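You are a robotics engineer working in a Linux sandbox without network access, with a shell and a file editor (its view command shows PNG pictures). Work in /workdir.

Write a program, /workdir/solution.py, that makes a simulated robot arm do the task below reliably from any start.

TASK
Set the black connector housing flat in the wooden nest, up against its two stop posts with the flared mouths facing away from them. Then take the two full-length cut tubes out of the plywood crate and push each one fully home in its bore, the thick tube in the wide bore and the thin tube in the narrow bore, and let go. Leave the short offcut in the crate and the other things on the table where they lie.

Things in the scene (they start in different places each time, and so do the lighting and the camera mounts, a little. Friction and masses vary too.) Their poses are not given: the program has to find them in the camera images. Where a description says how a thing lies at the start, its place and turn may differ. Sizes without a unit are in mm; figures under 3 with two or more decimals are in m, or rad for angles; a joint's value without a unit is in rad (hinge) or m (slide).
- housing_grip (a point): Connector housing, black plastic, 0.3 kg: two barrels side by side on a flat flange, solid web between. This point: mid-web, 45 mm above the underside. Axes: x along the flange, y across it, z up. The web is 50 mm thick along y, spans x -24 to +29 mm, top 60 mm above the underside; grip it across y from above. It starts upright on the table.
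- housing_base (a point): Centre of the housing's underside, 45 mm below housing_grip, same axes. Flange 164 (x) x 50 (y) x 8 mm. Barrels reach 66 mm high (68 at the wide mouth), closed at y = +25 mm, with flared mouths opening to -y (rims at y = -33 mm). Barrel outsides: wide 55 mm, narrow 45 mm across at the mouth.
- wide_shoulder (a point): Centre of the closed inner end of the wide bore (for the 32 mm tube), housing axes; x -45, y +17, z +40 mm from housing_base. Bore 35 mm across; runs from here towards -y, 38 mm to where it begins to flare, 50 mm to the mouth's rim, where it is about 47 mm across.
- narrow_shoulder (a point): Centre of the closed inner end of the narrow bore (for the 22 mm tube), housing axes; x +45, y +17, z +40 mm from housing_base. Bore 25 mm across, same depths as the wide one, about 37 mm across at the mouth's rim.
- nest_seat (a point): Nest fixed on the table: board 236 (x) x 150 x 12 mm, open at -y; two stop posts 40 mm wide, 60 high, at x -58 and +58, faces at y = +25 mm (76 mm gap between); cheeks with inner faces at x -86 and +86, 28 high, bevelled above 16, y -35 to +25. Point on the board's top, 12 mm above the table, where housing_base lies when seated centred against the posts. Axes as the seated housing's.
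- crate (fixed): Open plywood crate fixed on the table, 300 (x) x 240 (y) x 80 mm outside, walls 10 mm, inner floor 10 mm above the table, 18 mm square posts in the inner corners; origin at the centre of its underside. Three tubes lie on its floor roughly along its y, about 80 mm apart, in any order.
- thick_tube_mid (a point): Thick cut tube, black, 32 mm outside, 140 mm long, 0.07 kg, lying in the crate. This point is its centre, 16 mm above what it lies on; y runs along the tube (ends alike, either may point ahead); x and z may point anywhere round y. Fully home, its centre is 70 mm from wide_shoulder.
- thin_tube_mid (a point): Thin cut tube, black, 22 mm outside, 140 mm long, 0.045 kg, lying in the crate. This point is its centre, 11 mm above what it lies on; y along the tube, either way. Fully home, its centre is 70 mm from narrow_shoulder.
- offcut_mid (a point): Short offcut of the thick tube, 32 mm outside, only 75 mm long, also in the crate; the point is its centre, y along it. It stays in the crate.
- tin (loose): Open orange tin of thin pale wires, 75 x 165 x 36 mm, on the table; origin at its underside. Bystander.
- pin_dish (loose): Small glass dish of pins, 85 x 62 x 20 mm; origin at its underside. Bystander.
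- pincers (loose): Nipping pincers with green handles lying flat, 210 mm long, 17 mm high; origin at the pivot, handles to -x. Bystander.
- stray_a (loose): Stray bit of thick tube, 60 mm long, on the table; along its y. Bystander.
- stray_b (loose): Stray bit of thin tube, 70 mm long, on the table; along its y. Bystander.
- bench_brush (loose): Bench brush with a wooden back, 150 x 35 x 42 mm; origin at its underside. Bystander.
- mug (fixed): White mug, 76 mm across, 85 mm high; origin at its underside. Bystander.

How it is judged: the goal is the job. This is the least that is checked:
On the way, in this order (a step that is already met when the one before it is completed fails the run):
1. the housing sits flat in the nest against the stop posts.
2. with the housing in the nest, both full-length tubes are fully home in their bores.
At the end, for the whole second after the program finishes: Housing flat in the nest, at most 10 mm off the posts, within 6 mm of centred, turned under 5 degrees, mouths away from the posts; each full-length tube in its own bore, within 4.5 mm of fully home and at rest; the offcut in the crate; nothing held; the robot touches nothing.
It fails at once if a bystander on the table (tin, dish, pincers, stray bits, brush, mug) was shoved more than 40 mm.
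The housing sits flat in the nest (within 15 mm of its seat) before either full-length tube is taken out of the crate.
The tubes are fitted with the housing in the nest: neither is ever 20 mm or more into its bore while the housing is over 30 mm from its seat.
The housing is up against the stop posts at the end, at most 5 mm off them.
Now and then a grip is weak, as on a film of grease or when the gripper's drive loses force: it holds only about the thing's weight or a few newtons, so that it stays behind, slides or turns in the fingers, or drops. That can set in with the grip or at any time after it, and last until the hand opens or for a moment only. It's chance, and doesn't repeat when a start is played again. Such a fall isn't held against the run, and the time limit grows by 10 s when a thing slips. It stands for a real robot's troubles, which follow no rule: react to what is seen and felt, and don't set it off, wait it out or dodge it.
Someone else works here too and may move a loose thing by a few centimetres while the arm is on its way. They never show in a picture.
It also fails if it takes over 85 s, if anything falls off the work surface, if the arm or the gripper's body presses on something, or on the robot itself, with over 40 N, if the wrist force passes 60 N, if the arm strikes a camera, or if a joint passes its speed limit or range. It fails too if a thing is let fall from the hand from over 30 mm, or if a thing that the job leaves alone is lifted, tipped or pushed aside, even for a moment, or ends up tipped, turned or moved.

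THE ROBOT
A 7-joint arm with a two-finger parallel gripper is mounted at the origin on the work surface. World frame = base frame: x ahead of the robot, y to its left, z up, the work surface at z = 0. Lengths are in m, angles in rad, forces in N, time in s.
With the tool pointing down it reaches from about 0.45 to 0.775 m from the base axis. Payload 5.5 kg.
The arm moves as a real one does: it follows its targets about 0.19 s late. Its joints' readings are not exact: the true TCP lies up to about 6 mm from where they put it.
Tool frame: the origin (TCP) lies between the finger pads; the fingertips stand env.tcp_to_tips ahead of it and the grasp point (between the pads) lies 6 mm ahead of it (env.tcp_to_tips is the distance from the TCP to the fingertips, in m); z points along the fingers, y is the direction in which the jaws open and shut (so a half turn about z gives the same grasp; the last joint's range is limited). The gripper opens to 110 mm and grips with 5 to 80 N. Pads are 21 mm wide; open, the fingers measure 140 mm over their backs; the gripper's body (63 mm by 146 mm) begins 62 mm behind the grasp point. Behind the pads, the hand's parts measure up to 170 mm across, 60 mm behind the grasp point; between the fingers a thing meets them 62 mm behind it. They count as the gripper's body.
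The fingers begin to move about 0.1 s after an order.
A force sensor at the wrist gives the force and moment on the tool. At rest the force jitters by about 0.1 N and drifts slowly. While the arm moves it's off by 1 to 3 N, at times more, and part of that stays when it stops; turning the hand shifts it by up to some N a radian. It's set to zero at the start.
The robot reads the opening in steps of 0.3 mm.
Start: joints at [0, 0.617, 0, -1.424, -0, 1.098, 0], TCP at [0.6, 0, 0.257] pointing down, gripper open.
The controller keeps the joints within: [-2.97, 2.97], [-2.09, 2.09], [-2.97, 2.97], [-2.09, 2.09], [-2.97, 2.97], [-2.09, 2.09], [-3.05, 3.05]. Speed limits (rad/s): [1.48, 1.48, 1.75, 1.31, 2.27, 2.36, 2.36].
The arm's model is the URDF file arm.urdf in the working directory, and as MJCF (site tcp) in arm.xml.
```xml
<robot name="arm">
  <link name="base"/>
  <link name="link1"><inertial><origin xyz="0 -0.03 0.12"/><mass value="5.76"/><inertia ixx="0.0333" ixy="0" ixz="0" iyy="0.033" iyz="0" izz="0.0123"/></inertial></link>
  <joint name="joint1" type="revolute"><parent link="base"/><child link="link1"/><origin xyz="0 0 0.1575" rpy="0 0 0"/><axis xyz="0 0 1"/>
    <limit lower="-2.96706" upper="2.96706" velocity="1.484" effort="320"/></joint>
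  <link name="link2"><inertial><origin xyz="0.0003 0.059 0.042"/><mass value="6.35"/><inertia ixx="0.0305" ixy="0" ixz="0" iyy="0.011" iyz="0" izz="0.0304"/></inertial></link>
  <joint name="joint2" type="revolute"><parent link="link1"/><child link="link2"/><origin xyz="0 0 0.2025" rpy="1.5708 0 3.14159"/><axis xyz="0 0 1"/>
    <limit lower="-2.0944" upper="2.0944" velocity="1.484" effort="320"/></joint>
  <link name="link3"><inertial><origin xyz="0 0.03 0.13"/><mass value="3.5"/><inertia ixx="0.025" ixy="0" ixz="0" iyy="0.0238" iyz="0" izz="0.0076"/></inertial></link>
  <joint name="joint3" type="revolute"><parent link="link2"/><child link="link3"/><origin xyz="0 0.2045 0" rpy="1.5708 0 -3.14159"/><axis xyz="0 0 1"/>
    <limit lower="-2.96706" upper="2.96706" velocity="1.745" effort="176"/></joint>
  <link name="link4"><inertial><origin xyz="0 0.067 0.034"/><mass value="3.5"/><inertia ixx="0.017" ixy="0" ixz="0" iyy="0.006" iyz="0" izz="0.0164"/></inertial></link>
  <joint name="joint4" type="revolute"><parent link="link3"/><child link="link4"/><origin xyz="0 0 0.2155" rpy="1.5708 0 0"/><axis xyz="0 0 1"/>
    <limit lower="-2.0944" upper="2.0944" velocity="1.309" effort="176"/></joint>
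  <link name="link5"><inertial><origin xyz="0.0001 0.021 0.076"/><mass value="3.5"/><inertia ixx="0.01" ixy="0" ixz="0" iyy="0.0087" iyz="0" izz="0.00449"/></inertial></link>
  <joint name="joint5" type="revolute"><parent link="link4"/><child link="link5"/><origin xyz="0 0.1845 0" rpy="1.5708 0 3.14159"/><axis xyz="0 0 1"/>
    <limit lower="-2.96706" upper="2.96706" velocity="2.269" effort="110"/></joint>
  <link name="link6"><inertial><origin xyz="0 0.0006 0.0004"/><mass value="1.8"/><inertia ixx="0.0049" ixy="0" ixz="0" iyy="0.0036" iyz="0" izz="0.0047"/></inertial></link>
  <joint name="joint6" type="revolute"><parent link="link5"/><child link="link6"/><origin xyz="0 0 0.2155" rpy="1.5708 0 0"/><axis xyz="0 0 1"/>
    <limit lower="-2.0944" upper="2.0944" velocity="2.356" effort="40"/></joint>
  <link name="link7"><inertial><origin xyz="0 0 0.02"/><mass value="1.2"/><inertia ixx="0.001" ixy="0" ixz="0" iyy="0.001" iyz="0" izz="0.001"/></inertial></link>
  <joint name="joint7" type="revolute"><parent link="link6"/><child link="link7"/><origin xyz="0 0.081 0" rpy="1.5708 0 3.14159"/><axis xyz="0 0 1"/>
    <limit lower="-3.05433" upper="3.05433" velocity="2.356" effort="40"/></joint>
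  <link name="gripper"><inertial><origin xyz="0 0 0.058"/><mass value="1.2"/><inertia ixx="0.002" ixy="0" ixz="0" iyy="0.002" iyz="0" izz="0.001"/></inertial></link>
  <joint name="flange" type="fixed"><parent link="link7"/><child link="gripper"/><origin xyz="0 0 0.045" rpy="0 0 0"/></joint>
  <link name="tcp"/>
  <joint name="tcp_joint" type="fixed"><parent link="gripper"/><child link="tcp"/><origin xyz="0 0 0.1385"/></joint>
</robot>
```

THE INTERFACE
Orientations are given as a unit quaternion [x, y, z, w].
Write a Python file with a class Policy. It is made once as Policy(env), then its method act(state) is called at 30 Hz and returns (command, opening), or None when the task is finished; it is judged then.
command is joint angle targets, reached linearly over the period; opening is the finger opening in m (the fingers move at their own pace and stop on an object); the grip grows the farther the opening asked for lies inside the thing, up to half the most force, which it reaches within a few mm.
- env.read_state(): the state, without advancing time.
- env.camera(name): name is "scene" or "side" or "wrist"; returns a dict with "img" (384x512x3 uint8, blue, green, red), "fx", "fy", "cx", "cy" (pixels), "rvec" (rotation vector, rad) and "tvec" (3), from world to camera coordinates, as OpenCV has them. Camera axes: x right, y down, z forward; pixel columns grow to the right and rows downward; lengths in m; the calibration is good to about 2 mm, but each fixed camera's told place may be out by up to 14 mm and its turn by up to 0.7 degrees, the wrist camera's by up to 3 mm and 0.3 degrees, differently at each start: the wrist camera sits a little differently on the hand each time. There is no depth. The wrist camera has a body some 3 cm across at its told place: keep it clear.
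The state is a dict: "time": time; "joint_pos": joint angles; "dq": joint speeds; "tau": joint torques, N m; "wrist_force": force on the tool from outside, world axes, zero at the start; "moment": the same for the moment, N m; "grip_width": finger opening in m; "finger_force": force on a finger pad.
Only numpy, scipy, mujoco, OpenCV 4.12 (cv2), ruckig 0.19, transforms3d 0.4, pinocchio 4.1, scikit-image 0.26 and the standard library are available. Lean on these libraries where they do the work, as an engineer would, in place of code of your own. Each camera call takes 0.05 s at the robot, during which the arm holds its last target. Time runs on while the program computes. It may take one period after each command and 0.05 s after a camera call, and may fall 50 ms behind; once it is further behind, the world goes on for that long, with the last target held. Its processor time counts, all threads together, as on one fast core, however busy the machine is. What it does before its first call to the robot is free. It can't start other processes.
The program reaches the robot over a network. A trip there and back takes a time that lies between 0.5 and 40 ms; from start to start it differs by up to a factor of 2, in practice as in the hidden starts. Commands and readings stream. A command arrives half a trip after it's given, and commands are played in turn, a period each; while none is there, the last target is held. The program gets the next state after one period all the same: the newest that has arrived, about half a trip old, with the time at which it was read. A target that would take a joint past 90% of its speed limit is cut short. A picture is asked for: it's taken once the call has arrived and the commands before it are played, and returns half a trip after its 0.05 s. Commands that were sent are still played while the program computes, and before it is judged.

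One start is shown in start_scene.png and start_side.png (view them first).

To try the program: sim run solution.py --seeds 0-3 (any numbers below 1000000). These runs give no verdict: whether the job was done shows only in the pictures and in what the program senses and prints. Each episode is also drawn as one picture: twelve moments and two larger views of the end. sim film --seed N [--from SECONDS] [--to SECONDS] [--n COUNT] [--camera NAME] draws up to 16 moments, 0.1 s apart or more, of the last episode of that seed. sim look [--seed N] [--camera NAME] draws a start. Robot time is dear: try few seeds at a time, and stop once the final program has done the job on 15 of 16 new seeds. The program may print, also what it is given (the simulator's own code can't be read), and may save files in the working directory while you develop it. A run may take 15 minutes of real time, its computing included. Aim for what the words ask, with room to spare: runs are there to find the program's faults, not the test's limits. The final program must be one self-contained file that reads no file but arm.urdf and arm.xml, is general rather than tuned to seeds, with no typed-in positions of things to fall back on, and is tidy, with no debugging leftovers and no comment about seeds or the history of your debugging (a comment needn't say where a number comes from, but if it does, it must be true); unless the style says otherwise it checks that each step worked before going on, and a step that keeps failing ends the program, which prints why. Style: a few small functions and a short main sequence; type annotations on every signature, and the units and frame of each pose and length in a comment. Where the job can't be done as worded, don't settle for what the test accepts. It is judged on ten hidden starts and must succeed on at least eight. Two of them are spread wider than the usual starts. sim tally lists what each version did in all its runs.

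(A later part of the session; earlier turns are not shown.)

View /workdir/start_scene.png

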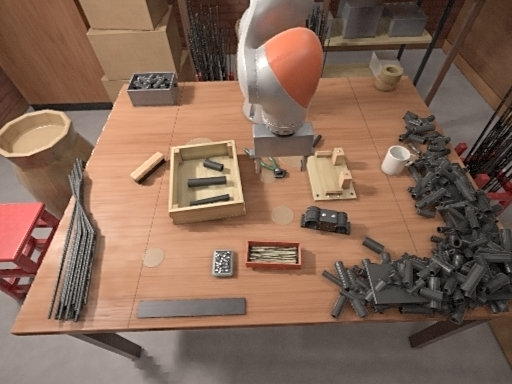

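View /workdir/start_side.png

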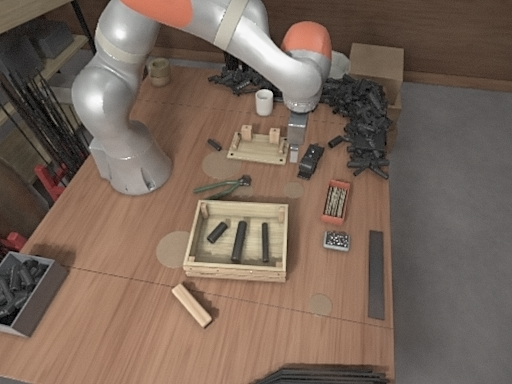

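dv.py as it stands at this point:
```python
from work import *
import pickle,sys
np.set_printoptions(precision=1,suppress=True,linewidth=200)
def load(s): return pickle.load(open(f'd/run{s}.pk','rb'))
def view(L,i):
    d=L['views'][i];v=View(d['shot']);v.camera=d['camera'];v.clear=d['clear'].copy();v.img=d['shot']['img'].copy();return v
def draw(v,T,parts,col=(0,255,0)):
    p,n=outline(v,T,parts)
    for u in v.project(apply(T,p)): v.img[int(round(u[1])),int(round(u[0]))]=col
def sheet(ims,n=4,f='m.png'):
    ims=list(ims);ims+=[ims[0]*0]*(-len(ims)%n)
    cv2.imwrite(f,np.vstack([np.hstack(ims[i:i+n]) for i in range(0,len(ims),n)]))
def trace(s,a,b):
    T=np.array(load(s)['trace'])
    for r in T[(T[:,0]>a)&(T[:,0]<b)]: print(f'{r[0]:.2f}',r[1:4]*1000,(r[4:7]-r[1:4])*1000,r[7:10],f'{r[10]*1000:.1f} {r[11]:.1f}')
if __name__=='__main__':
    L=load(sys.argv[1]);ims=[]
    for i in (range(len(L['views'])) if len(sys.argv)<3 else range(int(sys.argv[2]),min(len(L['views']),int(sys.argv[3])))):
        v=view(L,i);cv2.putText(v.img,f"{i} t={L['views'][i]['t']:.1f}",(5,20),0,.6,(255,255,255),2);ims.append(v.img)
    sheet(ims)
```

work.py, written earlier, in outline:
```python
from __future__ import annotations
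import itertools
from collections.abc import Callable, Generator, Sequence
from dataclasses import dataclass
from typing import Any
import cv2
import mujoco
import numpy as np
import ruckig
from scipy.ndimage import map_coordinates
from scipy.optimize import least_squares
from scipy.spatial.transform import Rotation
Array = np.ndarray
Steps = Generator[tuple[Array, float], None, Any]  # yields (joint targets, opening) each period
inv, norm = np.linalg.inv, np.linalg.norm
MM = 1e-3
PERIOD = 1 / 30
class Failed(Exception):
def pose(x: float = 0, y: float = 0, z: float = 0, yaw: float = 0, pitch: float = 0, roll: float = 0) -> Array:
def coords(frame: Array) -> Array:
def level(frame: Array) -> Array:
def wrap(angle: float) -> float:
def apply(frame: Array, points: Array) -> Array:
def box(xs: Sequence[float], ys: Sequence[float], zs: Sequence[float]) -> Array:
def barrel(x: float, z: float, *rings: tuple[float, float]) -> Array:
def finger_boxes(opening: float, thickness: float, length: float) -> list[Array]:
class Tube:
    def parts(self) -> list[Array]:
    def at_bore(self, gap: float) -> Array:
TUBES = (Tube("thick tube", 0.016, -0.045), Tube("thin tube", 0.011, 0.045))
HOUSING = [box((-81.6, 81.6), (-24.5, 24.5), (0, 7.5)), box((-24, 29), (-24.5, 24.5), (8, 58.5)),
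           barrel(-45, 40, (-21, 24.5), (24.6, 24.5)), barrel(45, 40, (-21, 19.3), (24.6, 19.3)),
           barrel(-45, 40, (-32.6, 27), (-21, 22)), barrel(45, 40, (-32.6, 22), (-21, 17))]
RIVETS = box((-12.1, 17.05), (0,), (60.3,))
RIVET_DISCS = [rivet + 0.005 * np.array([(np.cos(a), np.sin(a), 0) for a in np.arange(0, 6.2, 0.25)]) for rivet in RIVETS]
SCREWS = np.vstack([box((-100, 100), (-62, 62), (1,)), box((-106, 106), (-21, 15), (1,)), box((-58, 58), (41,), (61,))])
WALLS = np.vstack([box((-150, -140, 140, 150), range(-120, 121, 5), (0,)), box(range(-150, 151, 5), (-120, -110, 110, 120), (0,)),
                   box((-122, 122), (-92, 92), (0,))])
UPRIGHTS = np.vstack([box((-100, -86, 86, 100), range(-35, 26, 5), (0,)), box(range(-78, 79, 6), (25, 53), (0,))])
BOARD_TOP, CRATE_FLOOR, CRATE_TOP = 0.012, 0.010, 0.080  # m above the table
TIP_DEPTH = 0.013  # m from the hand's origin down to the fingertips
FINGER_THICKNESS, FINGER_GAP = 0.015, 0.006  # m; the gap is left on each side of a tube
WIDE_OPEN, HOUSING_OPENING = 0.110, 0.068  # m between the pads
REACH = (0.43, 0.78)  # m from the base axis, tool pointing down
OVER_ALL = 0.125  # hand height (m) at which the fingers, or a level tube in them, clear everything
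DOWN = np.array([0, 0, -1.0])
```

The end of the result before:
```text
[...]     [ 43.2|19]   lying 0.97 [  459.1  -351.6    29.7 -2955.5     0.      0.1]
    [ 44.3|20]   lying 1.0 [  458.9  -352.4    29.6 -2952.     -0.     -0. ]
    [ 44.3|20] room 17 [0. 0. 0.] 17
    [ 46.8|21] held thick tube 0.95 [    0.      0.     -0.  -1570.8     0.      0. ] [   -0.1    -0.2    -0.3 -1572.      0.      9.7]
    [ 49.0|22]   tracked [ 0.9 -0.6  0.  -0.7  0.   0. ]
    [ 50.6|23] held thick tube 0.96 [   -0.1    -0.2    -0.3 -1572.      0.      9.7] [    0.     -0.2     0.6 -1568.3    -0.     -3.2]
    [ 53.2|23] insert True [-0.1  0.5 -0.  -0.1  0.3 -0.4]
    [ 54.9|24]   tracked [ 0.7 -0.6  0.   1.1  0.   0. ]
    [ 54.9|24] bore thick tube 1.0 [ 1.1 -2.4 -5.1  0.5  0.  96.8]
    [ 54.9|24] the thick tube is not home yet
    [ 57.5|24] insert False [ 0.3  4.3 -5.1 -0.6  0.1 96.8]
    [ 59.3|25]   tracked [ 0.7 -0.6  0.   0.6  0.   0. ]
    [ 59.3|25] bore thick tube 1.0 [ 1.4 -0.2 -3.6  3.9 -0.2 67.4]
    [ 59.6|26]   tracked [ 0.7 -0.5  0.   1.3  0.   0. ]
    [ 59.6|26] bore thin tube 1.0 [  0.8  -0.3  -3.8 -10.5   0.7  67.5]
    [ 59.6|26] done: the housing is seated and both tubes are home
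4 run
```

```bash
cd /workdir; python -c "
from dv import *
for s,a,b in ((22,28.3,29.0),(23,34.9,35.6),(24,27.3,28.0),(25,32.9,33.9)):
    L=load(s);T=np.array(L['trace']);n=L['site'][1];k=np.where((T[:,0]>a)&(T[:,0]<b))[0];print(s)
    for i in k: print(f'{T[i,0]:.2f}',apply(inv(n),T[i,1:4])*1000,(T[i,7:10]-T[k[0],7:10])@n[:3,:3],(T[i,12:15]-T[k[0],12:15])@n[:3,:3]*100,round(T[i,11],1))
L=load(22);M=load(25)
sheet([view(L,i).img for i in (17,18,20,21,22,28,29,31)]+[view(M,i).img for i in (1,5,6,7)])"
```

View /workdir/m.png

```text
22
28.33 [ -40.5 -108.3   40. ] [0. 0. 0.] [0. 0. 0.] 18.1
28.37 [ -40.5 -107.6   40. ] [ 0.1  0.5 -0.2] [ 3.6 -0.1 -1.3] 18.1
28.40 [ -40.5 -106.8   39.9] [-0.3  0.8 -0. ] [ 4.9  0.7 -2.4] 18.1
28.43 [ -40.5 -105.8   40. ] [-0.4  1.  -0.6] [ 6.8  0.8 -1.4] 18.1
28.47 [ -40.5 -104.8   39.9] [0. 1. 0.] [ 5.8  0.3 -4.2] 18.1
28.50 [ -40.5 -103.8   40. ] [0.2 1.8 0.2] [ 7.5  1.2 -1.5] 18.1
28.53 [ -40.5 -102.8   40. ] [0.5 1.1 0.4] [ 7.2 -0.1 -2.1] 18.1
28.57 [ -40.5 -101.8   39.9] [ 0.2  1.1 -0.2] [ 7.6  0.6 -1.5] 18.1
28.60 [ -40.5 -100.8   40. ] [ 0.6  0.9 -0.6] [ 7.5  0.3 -3. ] 18.1
28.63 [-40.5 -99.8  40. ] [ 0.1  0.8 -0.5] [ 7.   0.5 -2.7] 18.1
28.67 [-40.5 -98.8  39.9] [ 0.5  0.7 -0.5] [ 6.8 -0.8 -2.2] 18.1
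28.70 [-40.5 -97.8  40. ] [ 0.2  1.1 -0.5] [ 8.  -0.9 -2.2] 18.1
28.73 [-40.5 -96.8  40. ] [0.4 0.5 0.1] [ 7.7  0.8 -0.3] 18.1
28.77 [-40.5 -95.8  40. ] [ 0.4  0.6 -0.3] [ 7.2 -0.5 -1. ] 18.1
28.80 [-40.6 -94.8  40. ] [-0.7 -0.9 -0.4] [-24.7  22.2   6.5] 18.2
28.83 [-40.7 -93.9  39.9] [-2.1 -2.8 -0.2] [-64.9  51.   12.3] 18.3
28.87 [-40.8 -93.1  39.9] [ -3.4 -14.9  -0.4] [-304.8   76.3    9.2] 18.2
28.90 [-40.9 -92.7  39.8] [ -3.8 -24.9   0.1] [-468.5   93.     7.1] 18.3
28.93 [-41.1 -92.4  39.8] [ -4.7 -26.4   0.6] [-519.   109.1   11.2] 18.3
28.97 [-41.2 -92.2  39.8] [ -5.1 -24.4   0.7] [-479.9  104.2    8.6] 18.2
23
34.92 [ -44.3 -108.7   45.2] [0. 0. 0.] [0. 0. 0.] 18.2
34.95 [ -44.3 -108.1   45.2] [-0.4  0.7  0.2] [ 4.3  1.  -0.2] 18.2
34.98 [ -44.3 -107.2   45.1] [0.3 1.4 0.1] [ 7.8 -1.2  1.4] 18.2
35.02 [ -44.3 -106.2   45.1] [-0.   1.3 -0. ] [ 8.5  0.5 -0.5] 18.2
35.05 [ -44.3 -105.2   45.1] [-0.3  1.1 -0. ] [ 7.   0.3 -0.5] 18.2
35.08 [ -44.3 -104.2   45.1] [0.1 0.9 0.1] [ 9.3 -0.1  0.4] 18.2
35.12 [ -44.3 -103.2   45.1] [-0.   0.8  0.6] [10.2  0.2  1.8] 18.2
35.15 [ -44.3 -102.2   45.1] [0.  0.8 0.6] [8.  0.2 0.3] 18.2
35.18 [ -44.3 -101.2   45.1] [0.2 1.2 0.9] [10.7  2.2  0.3] 18.2
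35.22 [ -44.3 -100.2   45.1] [-0.1  0.8  0.6] [ 9.2 -0.7  0.7] 18.2
35.25 [-44.3 -99.2  45.2] [0.4 0.2 0.3] [ 0.8  1.  -0.2] 18.2
35.28 [-44.3 -98.2  45.1] [-0.1 -0.7 -0.7] [-25.1   0.8   1.6] 18.2
35.32 [-44.3 -97.3  45.1] [-0.  -1.3 -1.5] [-48.2  -0.2   1.8] 18.2
35.35 [-44.3 -96.4  45.1] [ 0.2 -1.6 -1.3] [-54.7   0.4   2. ] 18.2
35.38 [-44.3 -95.5  45.1] [ 0.  -1.3 -1.6] [-54.9  -0.2   2. ] 18.2
35.42 [-44.3 -94.5  45. ] [-0.4 -1.2 -2.1] [-55.2   1.4   3. ] 18.2
35.45 [-44.4 -93.5  45. ] [-0.6 -1.6 -2.1] [-58.5   1.5   1.7] 18.2
35.48 [-44.4 -92.7  45. ] [ -0.7 -13.   -2.6] [-275.3    7.4    5. ] 18.2
35.52 [-44.4 -92.2  44.9] [ -1.  -18.8  -2.1] [-361.8   10.4    4.5] 18.2
35.55 [-44.4 -91.7  44.8] [ -0.9 -15.   -1.1] [-291.6   12.7    8.1] 18.2
35.58 [-44.4 -91.1  44.8] [ -0.6 -10.5  -1. ] [-234.     6.5    5.6] 18.2
24
27.33 [ -44.3 -108.6   36.6] [0. 0. 0.] [0. 0. 0.] 15.7
27.37 [ -44.3 -107.8   36.6] [-0.1 -0.3  0.1] [ 3.3 -1.   0.8] 15.7
27.40 [ -44.3 -106.8   36.6] [-0.3  0.   0.5] [ 5.4 -1.9 -0. ] 15.7
27.43 [ -44.3 -105.8   36.6] [-0.4  0.5  0.1] [ 4.1 -0.4 -0.4] 15.7
27.47 [ -44.3 -104.8   36.6] [-0.4 -0.   0.1] [4.2 0.4 0.4] 15.7
27.50 [ -44.3 -103.8   36.6] [-0.3 -0.2  0.2] [ 3.8  0.  -0.1] 15.7
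27.53 [ -44.3 -102.8   36.6] [-0.4 -0.1  0.4] [ 6.1 -1.2 -0.6] 15.7
27.57 [ -44.3 -101.8   36.6] [-0.3  0.   0.1] [ 3.7 -1.8  0.5] 15.7
27.60 [ -44.3 -100.8   36.6] [-0.   0.4  0. ] [ 3.2 -2.1 -1.1] 15.7
27.63 [-44.3 -99.8  36.6] [0.1 0.1 0.2] [ 3.  -0.6 -0.2] 15.7
27.67 [-44.3 -98.8  36.6] [0.  0.2 0.1] [ 1.8 -1.2  0.3] 15.7
27.70 [-44.3 -97.8  36.6] [ 0.5  0.2 -0.3] [ 6.  -2.3  0.9] 15.7
27.73 [-44.3 -96.8  36.6] [0.6 0.3 0.3] [ 3.8 -0.3  0.2] 15.7
27.77 [-44.3 -95.8  36.6] [ 0.3 -2.3  1.2] [-52.8  -2.7   0. ] 15.7
27.80 [-44.3 -95.1  36.6] [  0.  -10.9   2.6] [-212.1   -2.4    2.1] 15.7
27.83 [-44.3 -94.2  36.6] [-0.8 -0.4  1.3] [2.1 1.5 0.3] 15.7
27.87 [-44.3 -93.3  36.6] [ -0.1 -14.2   4.2] [-264.9   -6.2    1.1] 15.7
27.90 [-44.3 -92.3  36.6] [-1.   0.3  2.4] [21.5  4.6  2.1] 15.8
27.93 [-44.3 -91.3  36.7] [-0.2 -1.6  2.3] [-2.3  7.   4.1] 15.7
27.97 [-44.3 -90.7  36.7] [-0.5  0.6  1.9] [10.5  2.   1.8] 15.7
25
32.93 [ 45.2 -93.7  32.2] [0. 0. 0.] [0. 0. 0.] 18.1
32.97 [ 45.3 -92.7  32.3] [0.  0.3 0.1] [-1.7  1.2 -0.1] 18.1
33.00 [ 45.3 -91.7  32.3] [0.5 0.  0.4] [-1.5  0.4  2. ] 18.1
33.03 [ 45.3 -90.7  32.3] [ 0.2 -0.1  0.4] [-5.3  1.   0.4] 18.1
33.07 [ 45.3 -89.7  32.3] [ 0.7 -0.4  1.3] [-6.8  0.9 -0.2] 18.1
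33.10 [ 45.3 -88.8  32.3] [ 0.5 -0.9  1.4] [-7.9 -1.4  1.4] 18.1
33.13 [ 45.3 -87.8  32.3] [ 0.6 -1.1  1.6] [-10.2   0.6   0.9] 18.1
33.17 [ 45.3 -86.8  32.3] [ 0.4 -1.   1.2] [-11.4   2.7   1.8] 18.1
33.20 [ 45.3 -85.8  32.3] [ 0.2 -1.2  2. ] [-14.8   3.    3.6] 18.1
33.23 [ 45.3 -84.8  32.3] [ 0.3 -1.4  2. ] [-15.8   2.3   2.1] 18.1
33.27 [ 45.3 -83.8  32.3] [ 0.2 -1.6  2.3] [-16.8   2.1   1.8] 18.1
33.30 [ 45.3 -82.8  32.3] [ 0.1 -1.6  2.2] [-16.6   1.7  -0.4] 18.1
33.33 [ 45.3 -81.8  32.4] [ 0.4 -1.9  2.4] [-16.2   2.6   1.9] 18.1
33.37 [ 45.3 -80.8  32.4] [ 0.3 -1.7  2.5] [-17.    1.2   2.4] 18.1
33.40 [ 45.3 -79.8  32.4] [ 0.6 -1.5  2.4] [-20.6   2.1   3.5] 18.1
33.43 [ 45.3 -78.8  32.5] [ 0.5 -1.9  2.7] [-18.3   0.7   0.3] 18.1
33.47 [ 45.3 -77.8  32.5] [ 0.9 -2.   2.9] [-21.8   1.1   1. ] 18.1
33.50 [ 45.3 -76.9  32.5] [ 1.  -1.9  2.5] [-22.9   0.2   1.1] 18.1
33.53 [ 45.3 -75.9  32.6] [ 0.8 -1.9  2.9] [-22.9   0.2   2.1] 18.1
33.57 [ 45.3 -74.9  32.6] [ 0.8 -2.   3.3] [-25.1   1.1   1.6] 18.1
33.60 [ 45.3 -73.9  32.7] [ 0.6 -3.1  3.4] [-48.1   1.8   1.4] 18.1
33.63 [ 45.3 -73.   32.7] [ 0.4 -5.1  3.6] [-87.5   3.5   2.3] 18.1
33.67 [ 45.4 -72.1  32.7] [ 0.6 -8.   3.5] [-141.2    1.9    4.5] 18.1
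33.70 [ 45.4 -71.4  32.7] [  0.4 -11.    4.1] [-199.8    3.2    4.4] 18.1
33.73 [ 45.4 -70.7  32.7] [  0.3 -13.6   4.6] [-248.4    6.3    6.5] 18.1
33.77 [ 45.4 -70.2  32.8] [  0.6 -15.8   4.7] [-288.5    6.9    7.2] 18.1
33.80 [ 45.4 -69.8  32.8] [  1.  -16.8   4.6] [-317.4   -6.8    1.5] 18.1
33.83 [ 45.4 -69.7  32.8] [  0.6 -12.7   4.6] [-236.7   -1.2    2.8] 18.1
33.87 [ 45.5 -69.8  32.8] [ 0.6 -8.2  5.1] [-141.8    1.2    2.2] 18.1
```

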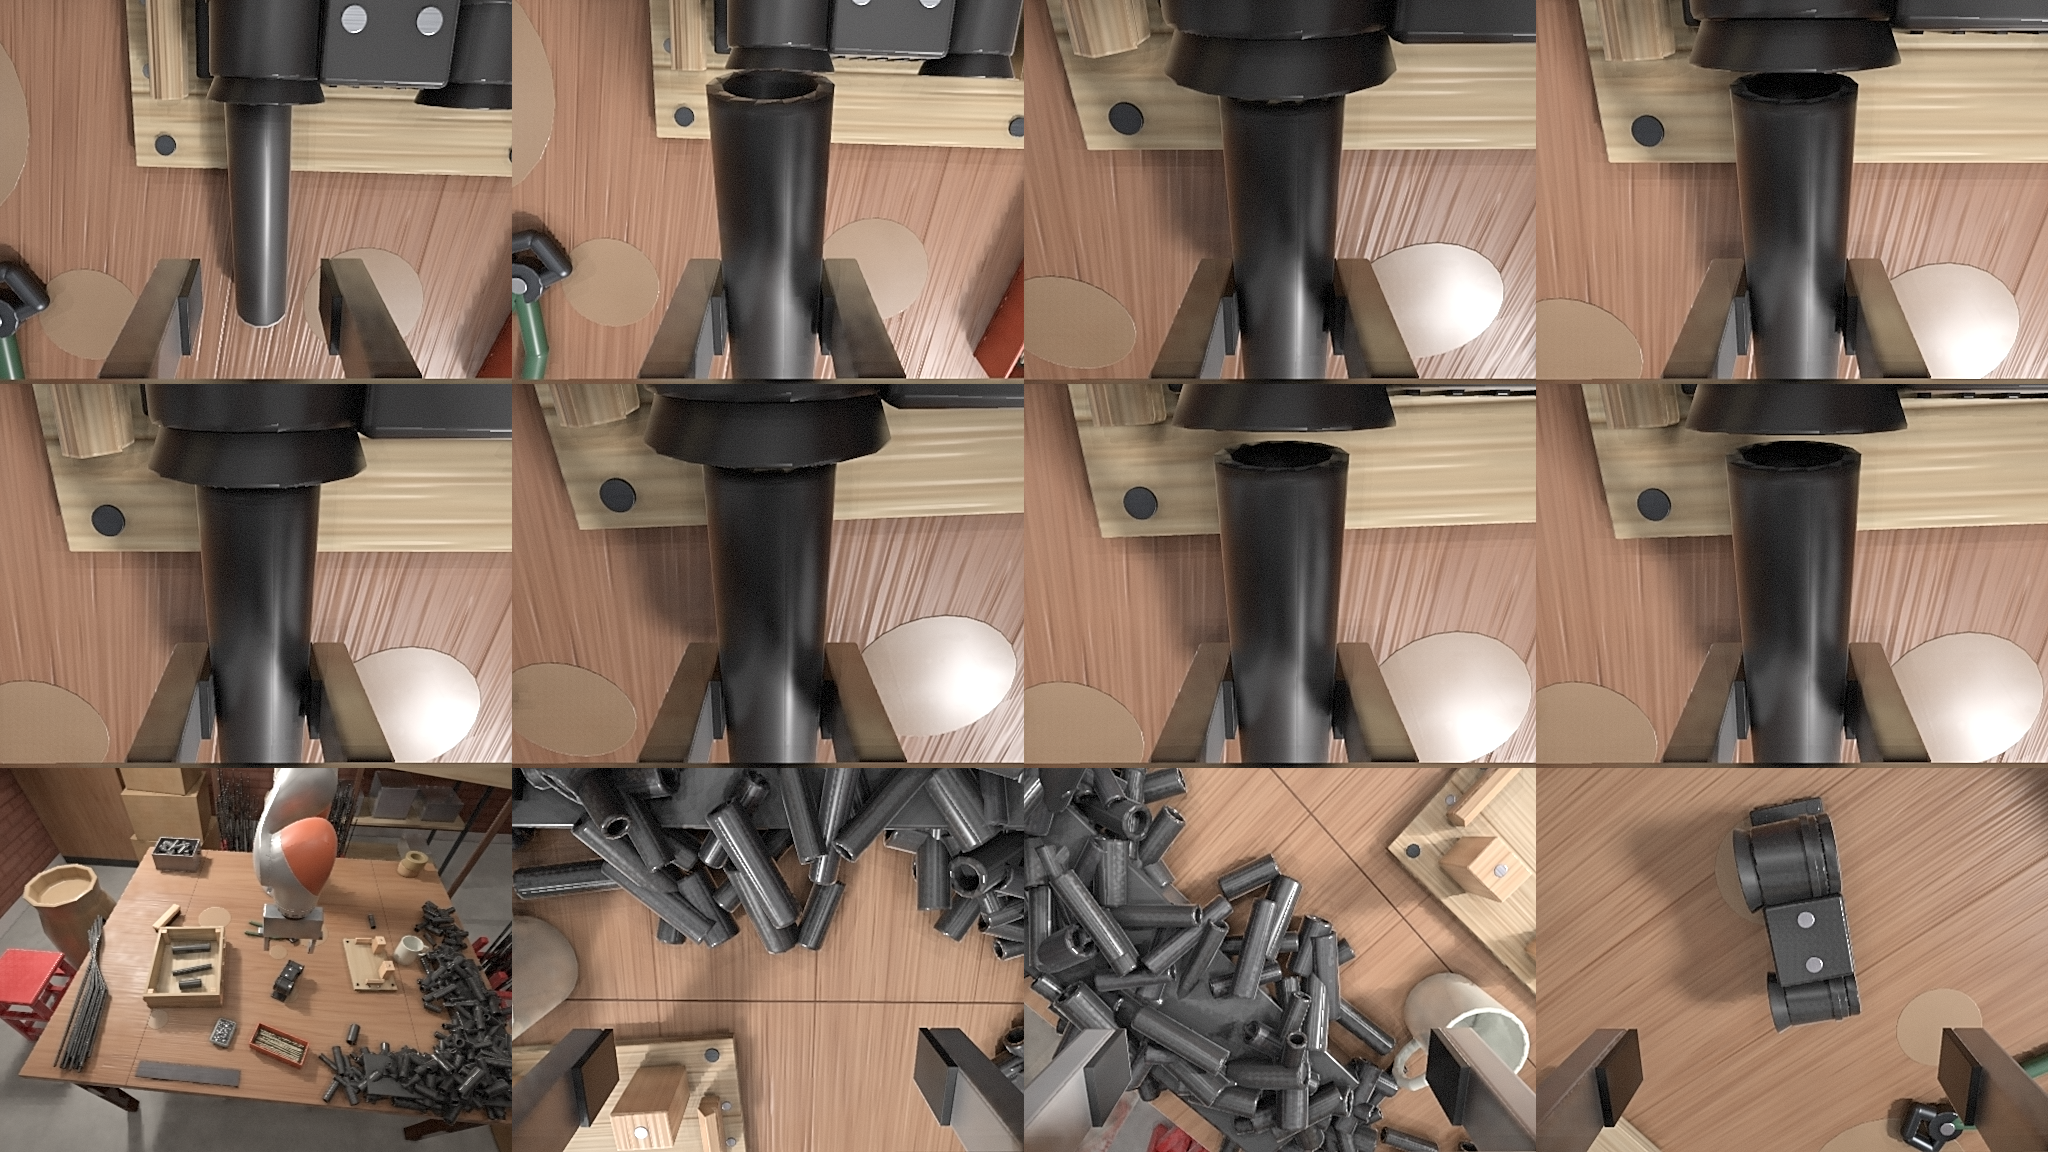

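```bash
cd /workdir; cat > t10.py <<'E'
from dv import *
import work
for s in (6,7,8,9,10,11,12,13,14,16,17,19,20,22,23,24,25,3):
    L=load(s);o=[]
    for i in ((7,8) if s not in (23,25) else (7,10,11) if s==23 else (9,10)):
        v=view(L,i);hand=v.camera@inv(L['mount'])
        ground = cv2.medianBlur(v.green.astype(np.uint8), 71)
        sp = round_spots(v, (v.green > 1.3 * ground + 5) & (v.warm < 0.4), 8, 55)
        e=v.project(apply(hand,np.array([[.01457,0,.0203]])))[0]
        o.append((sp[norm(sp-e,axis=1).argmin()]-e) if len(sp) else None)
    print(s,*o)
for rim in (0,):
  for i in list(range(24))+[24,25]:
    V=[View(c) for c in pickle.load(open(f'd/start_{i}.pk','rb'))[:2]] if i<24 else [View(d['shot']) for d in load(i)['views'][1:3]]
    work.print=lambda*a:0
    cr,ne,hs=survey(V)
    print(i,*[(np.round(p[:2,3],2).tolist(),round(sc,2)) for p,sc in find_rectangles([(v,v.black) for v in V],(.05,.01),np.array([.6,0]),.5,(.15,.055),3,cr)])
E
python t10.py
```

```text
6 [ 0.3 -1.3] [ 1.2 -1.3]
7 [ 0.4 -0.8] [1.1 0.1]
8 [-0.4  1.6] [0.  1.2]
9 [1.2 0.4] [1.7 0.9]
10 [1.2 1.7] [1.2 1.5]
11 [-0.8 -0.9] [ 0. -1.]
12 [-0.2  0.5] [-0.5 -0.6]
13 [0.2 3. ] [0.3 2.7]
14 [1.3 1.2] [1.3 1.1]
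16 [1.  1.3] None
17 [ 0.3 -0.8] [  26.4 -155.2]
19 [-0.  1.] [ 1.2 -3.5]
20 [ 1.2 -1.6] [ 1.4 -1. ]
22 [ 0.2 -0.3] [ 0.  -0.5]
23 [  0.7 -25. ] [0.7 0.4] [0.9 1. ]
24 [ 0.7 -0.1] [ 1.  -0.1]
25 [1.1 2.5] [  0.4 -11.7]
3 [1.7 1.1] [ 1.6 -3.3]
0 ([0.54, 0.09], 0.47) ([0.81, 0.21], 0.25) ([0.55, 0.15], 0.24)
1 ([0.66, 0.06], 0.53) ([0.62, 0.11], 0.3) ([0.55, 0.44], 0.21)
2 ([0.64, 0.01], 0.45) ([0.61, 0.47], 0.22) ([0.74, -0.12], 0.21)
3 ([0.56, 0.13], 0.59) ([0.5, 0.15], 0.33) ([0.59, 0.24], 0.24)
4 ([0.54, 0.1], 0.35) ([0.82, 0.21], 0.27) ([0.72, -0.14], 0.22)
5 ([0.6, 0.08], 0.54) ([0.77, -0.19], 0.32) ([0.58, 0.44], 0.28)
6 ([0.48, 0.14], 0.5) ([0.73, -0.19], 0.26) ([0.79, -0.19], 0.25)
7 ([0.59, 0.1], 0.5) ([0.81, 0.24], 0.26) ([0.57, 0.27], 0.25)
8 ([0.61, -0.08], 0.47) ([0.66, -0.06], 0.28) ([0.56, 0.27], 0.24)
9 ([0.44, 0.03], 0.43) ([0.81, 0.24], 0.29) ([0.75, -0.11], 0.23)
10 ([0.59, 0.09], 0.42) ([0.76, -0.18], 0.26) ([0.59, 0.45], 0.18)
11 ([0.5, -0.09], 0.42) ([0.82, 0.21], 0.27) ([0.55, 0.5], 0.26)
12 ([0.64, 0.13], 0.44) ([0.78, -0.12], 0.3) ([0.56, 0.47], 0.29)
13 ([0.57, -0.09], 0.58) ([0.58, 0.5], 0.27) ([0.51, -0.06], 0.26)
14 ([0.42, 0.15], 0.38) ([0.59, 0.4], 0.21) ([0.59, 0.5], 0.21)
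15 ([0.64, 0.17], 0.55) ([0.39, 0.5], 0.39) ([0.59, 0.21], 0.32)
16 ([0.58, -0.07], 0.51) ([0.59, -0.01], 0.25) ([0.57, -0.14], 0.23)
17 ([0.46, -0.05], 0.53) ([0.52, -0.04], 0.24) ([0.82, 0.21], 0.24)
18 ([0.67, 0.15], 0.48) ([0.67, -0.04], 0.3) ([0.65, 0.09], 0.24)
19 ([0.56, -0.06], 0.45) ([0.82, 0.21], 0.28) ([0.58, 0.26], 0.26)
20 ([0.41, 0.11], 0.43) ([0.82, 0.21], 0.26) ([0.59, 0.46], 0.23)
21 ([0.61, 0.05], 0.54) ([0.58, 0.0], 0.28) ([0.83, 0.18], 0.25)
22 ([0.44, -0.05], 0.34) ([0.54, 0.5], 0.24) ([0.81, 0.24], 0.23)
23 ([0.53, -0.04], 0.53) ([0.83, 0.18], 0.28) ([0.55, -0.09], 0.25)
24 ([0.48, -0.04], 0.56) ([0.82, 0.21], 0.27) ([0.51, 0.01], 0.27)
25 ([0.59, 0.5], 0.34) ([0.56, 0.02], 0.31) ([0.77, -0.18], 0.31)
```

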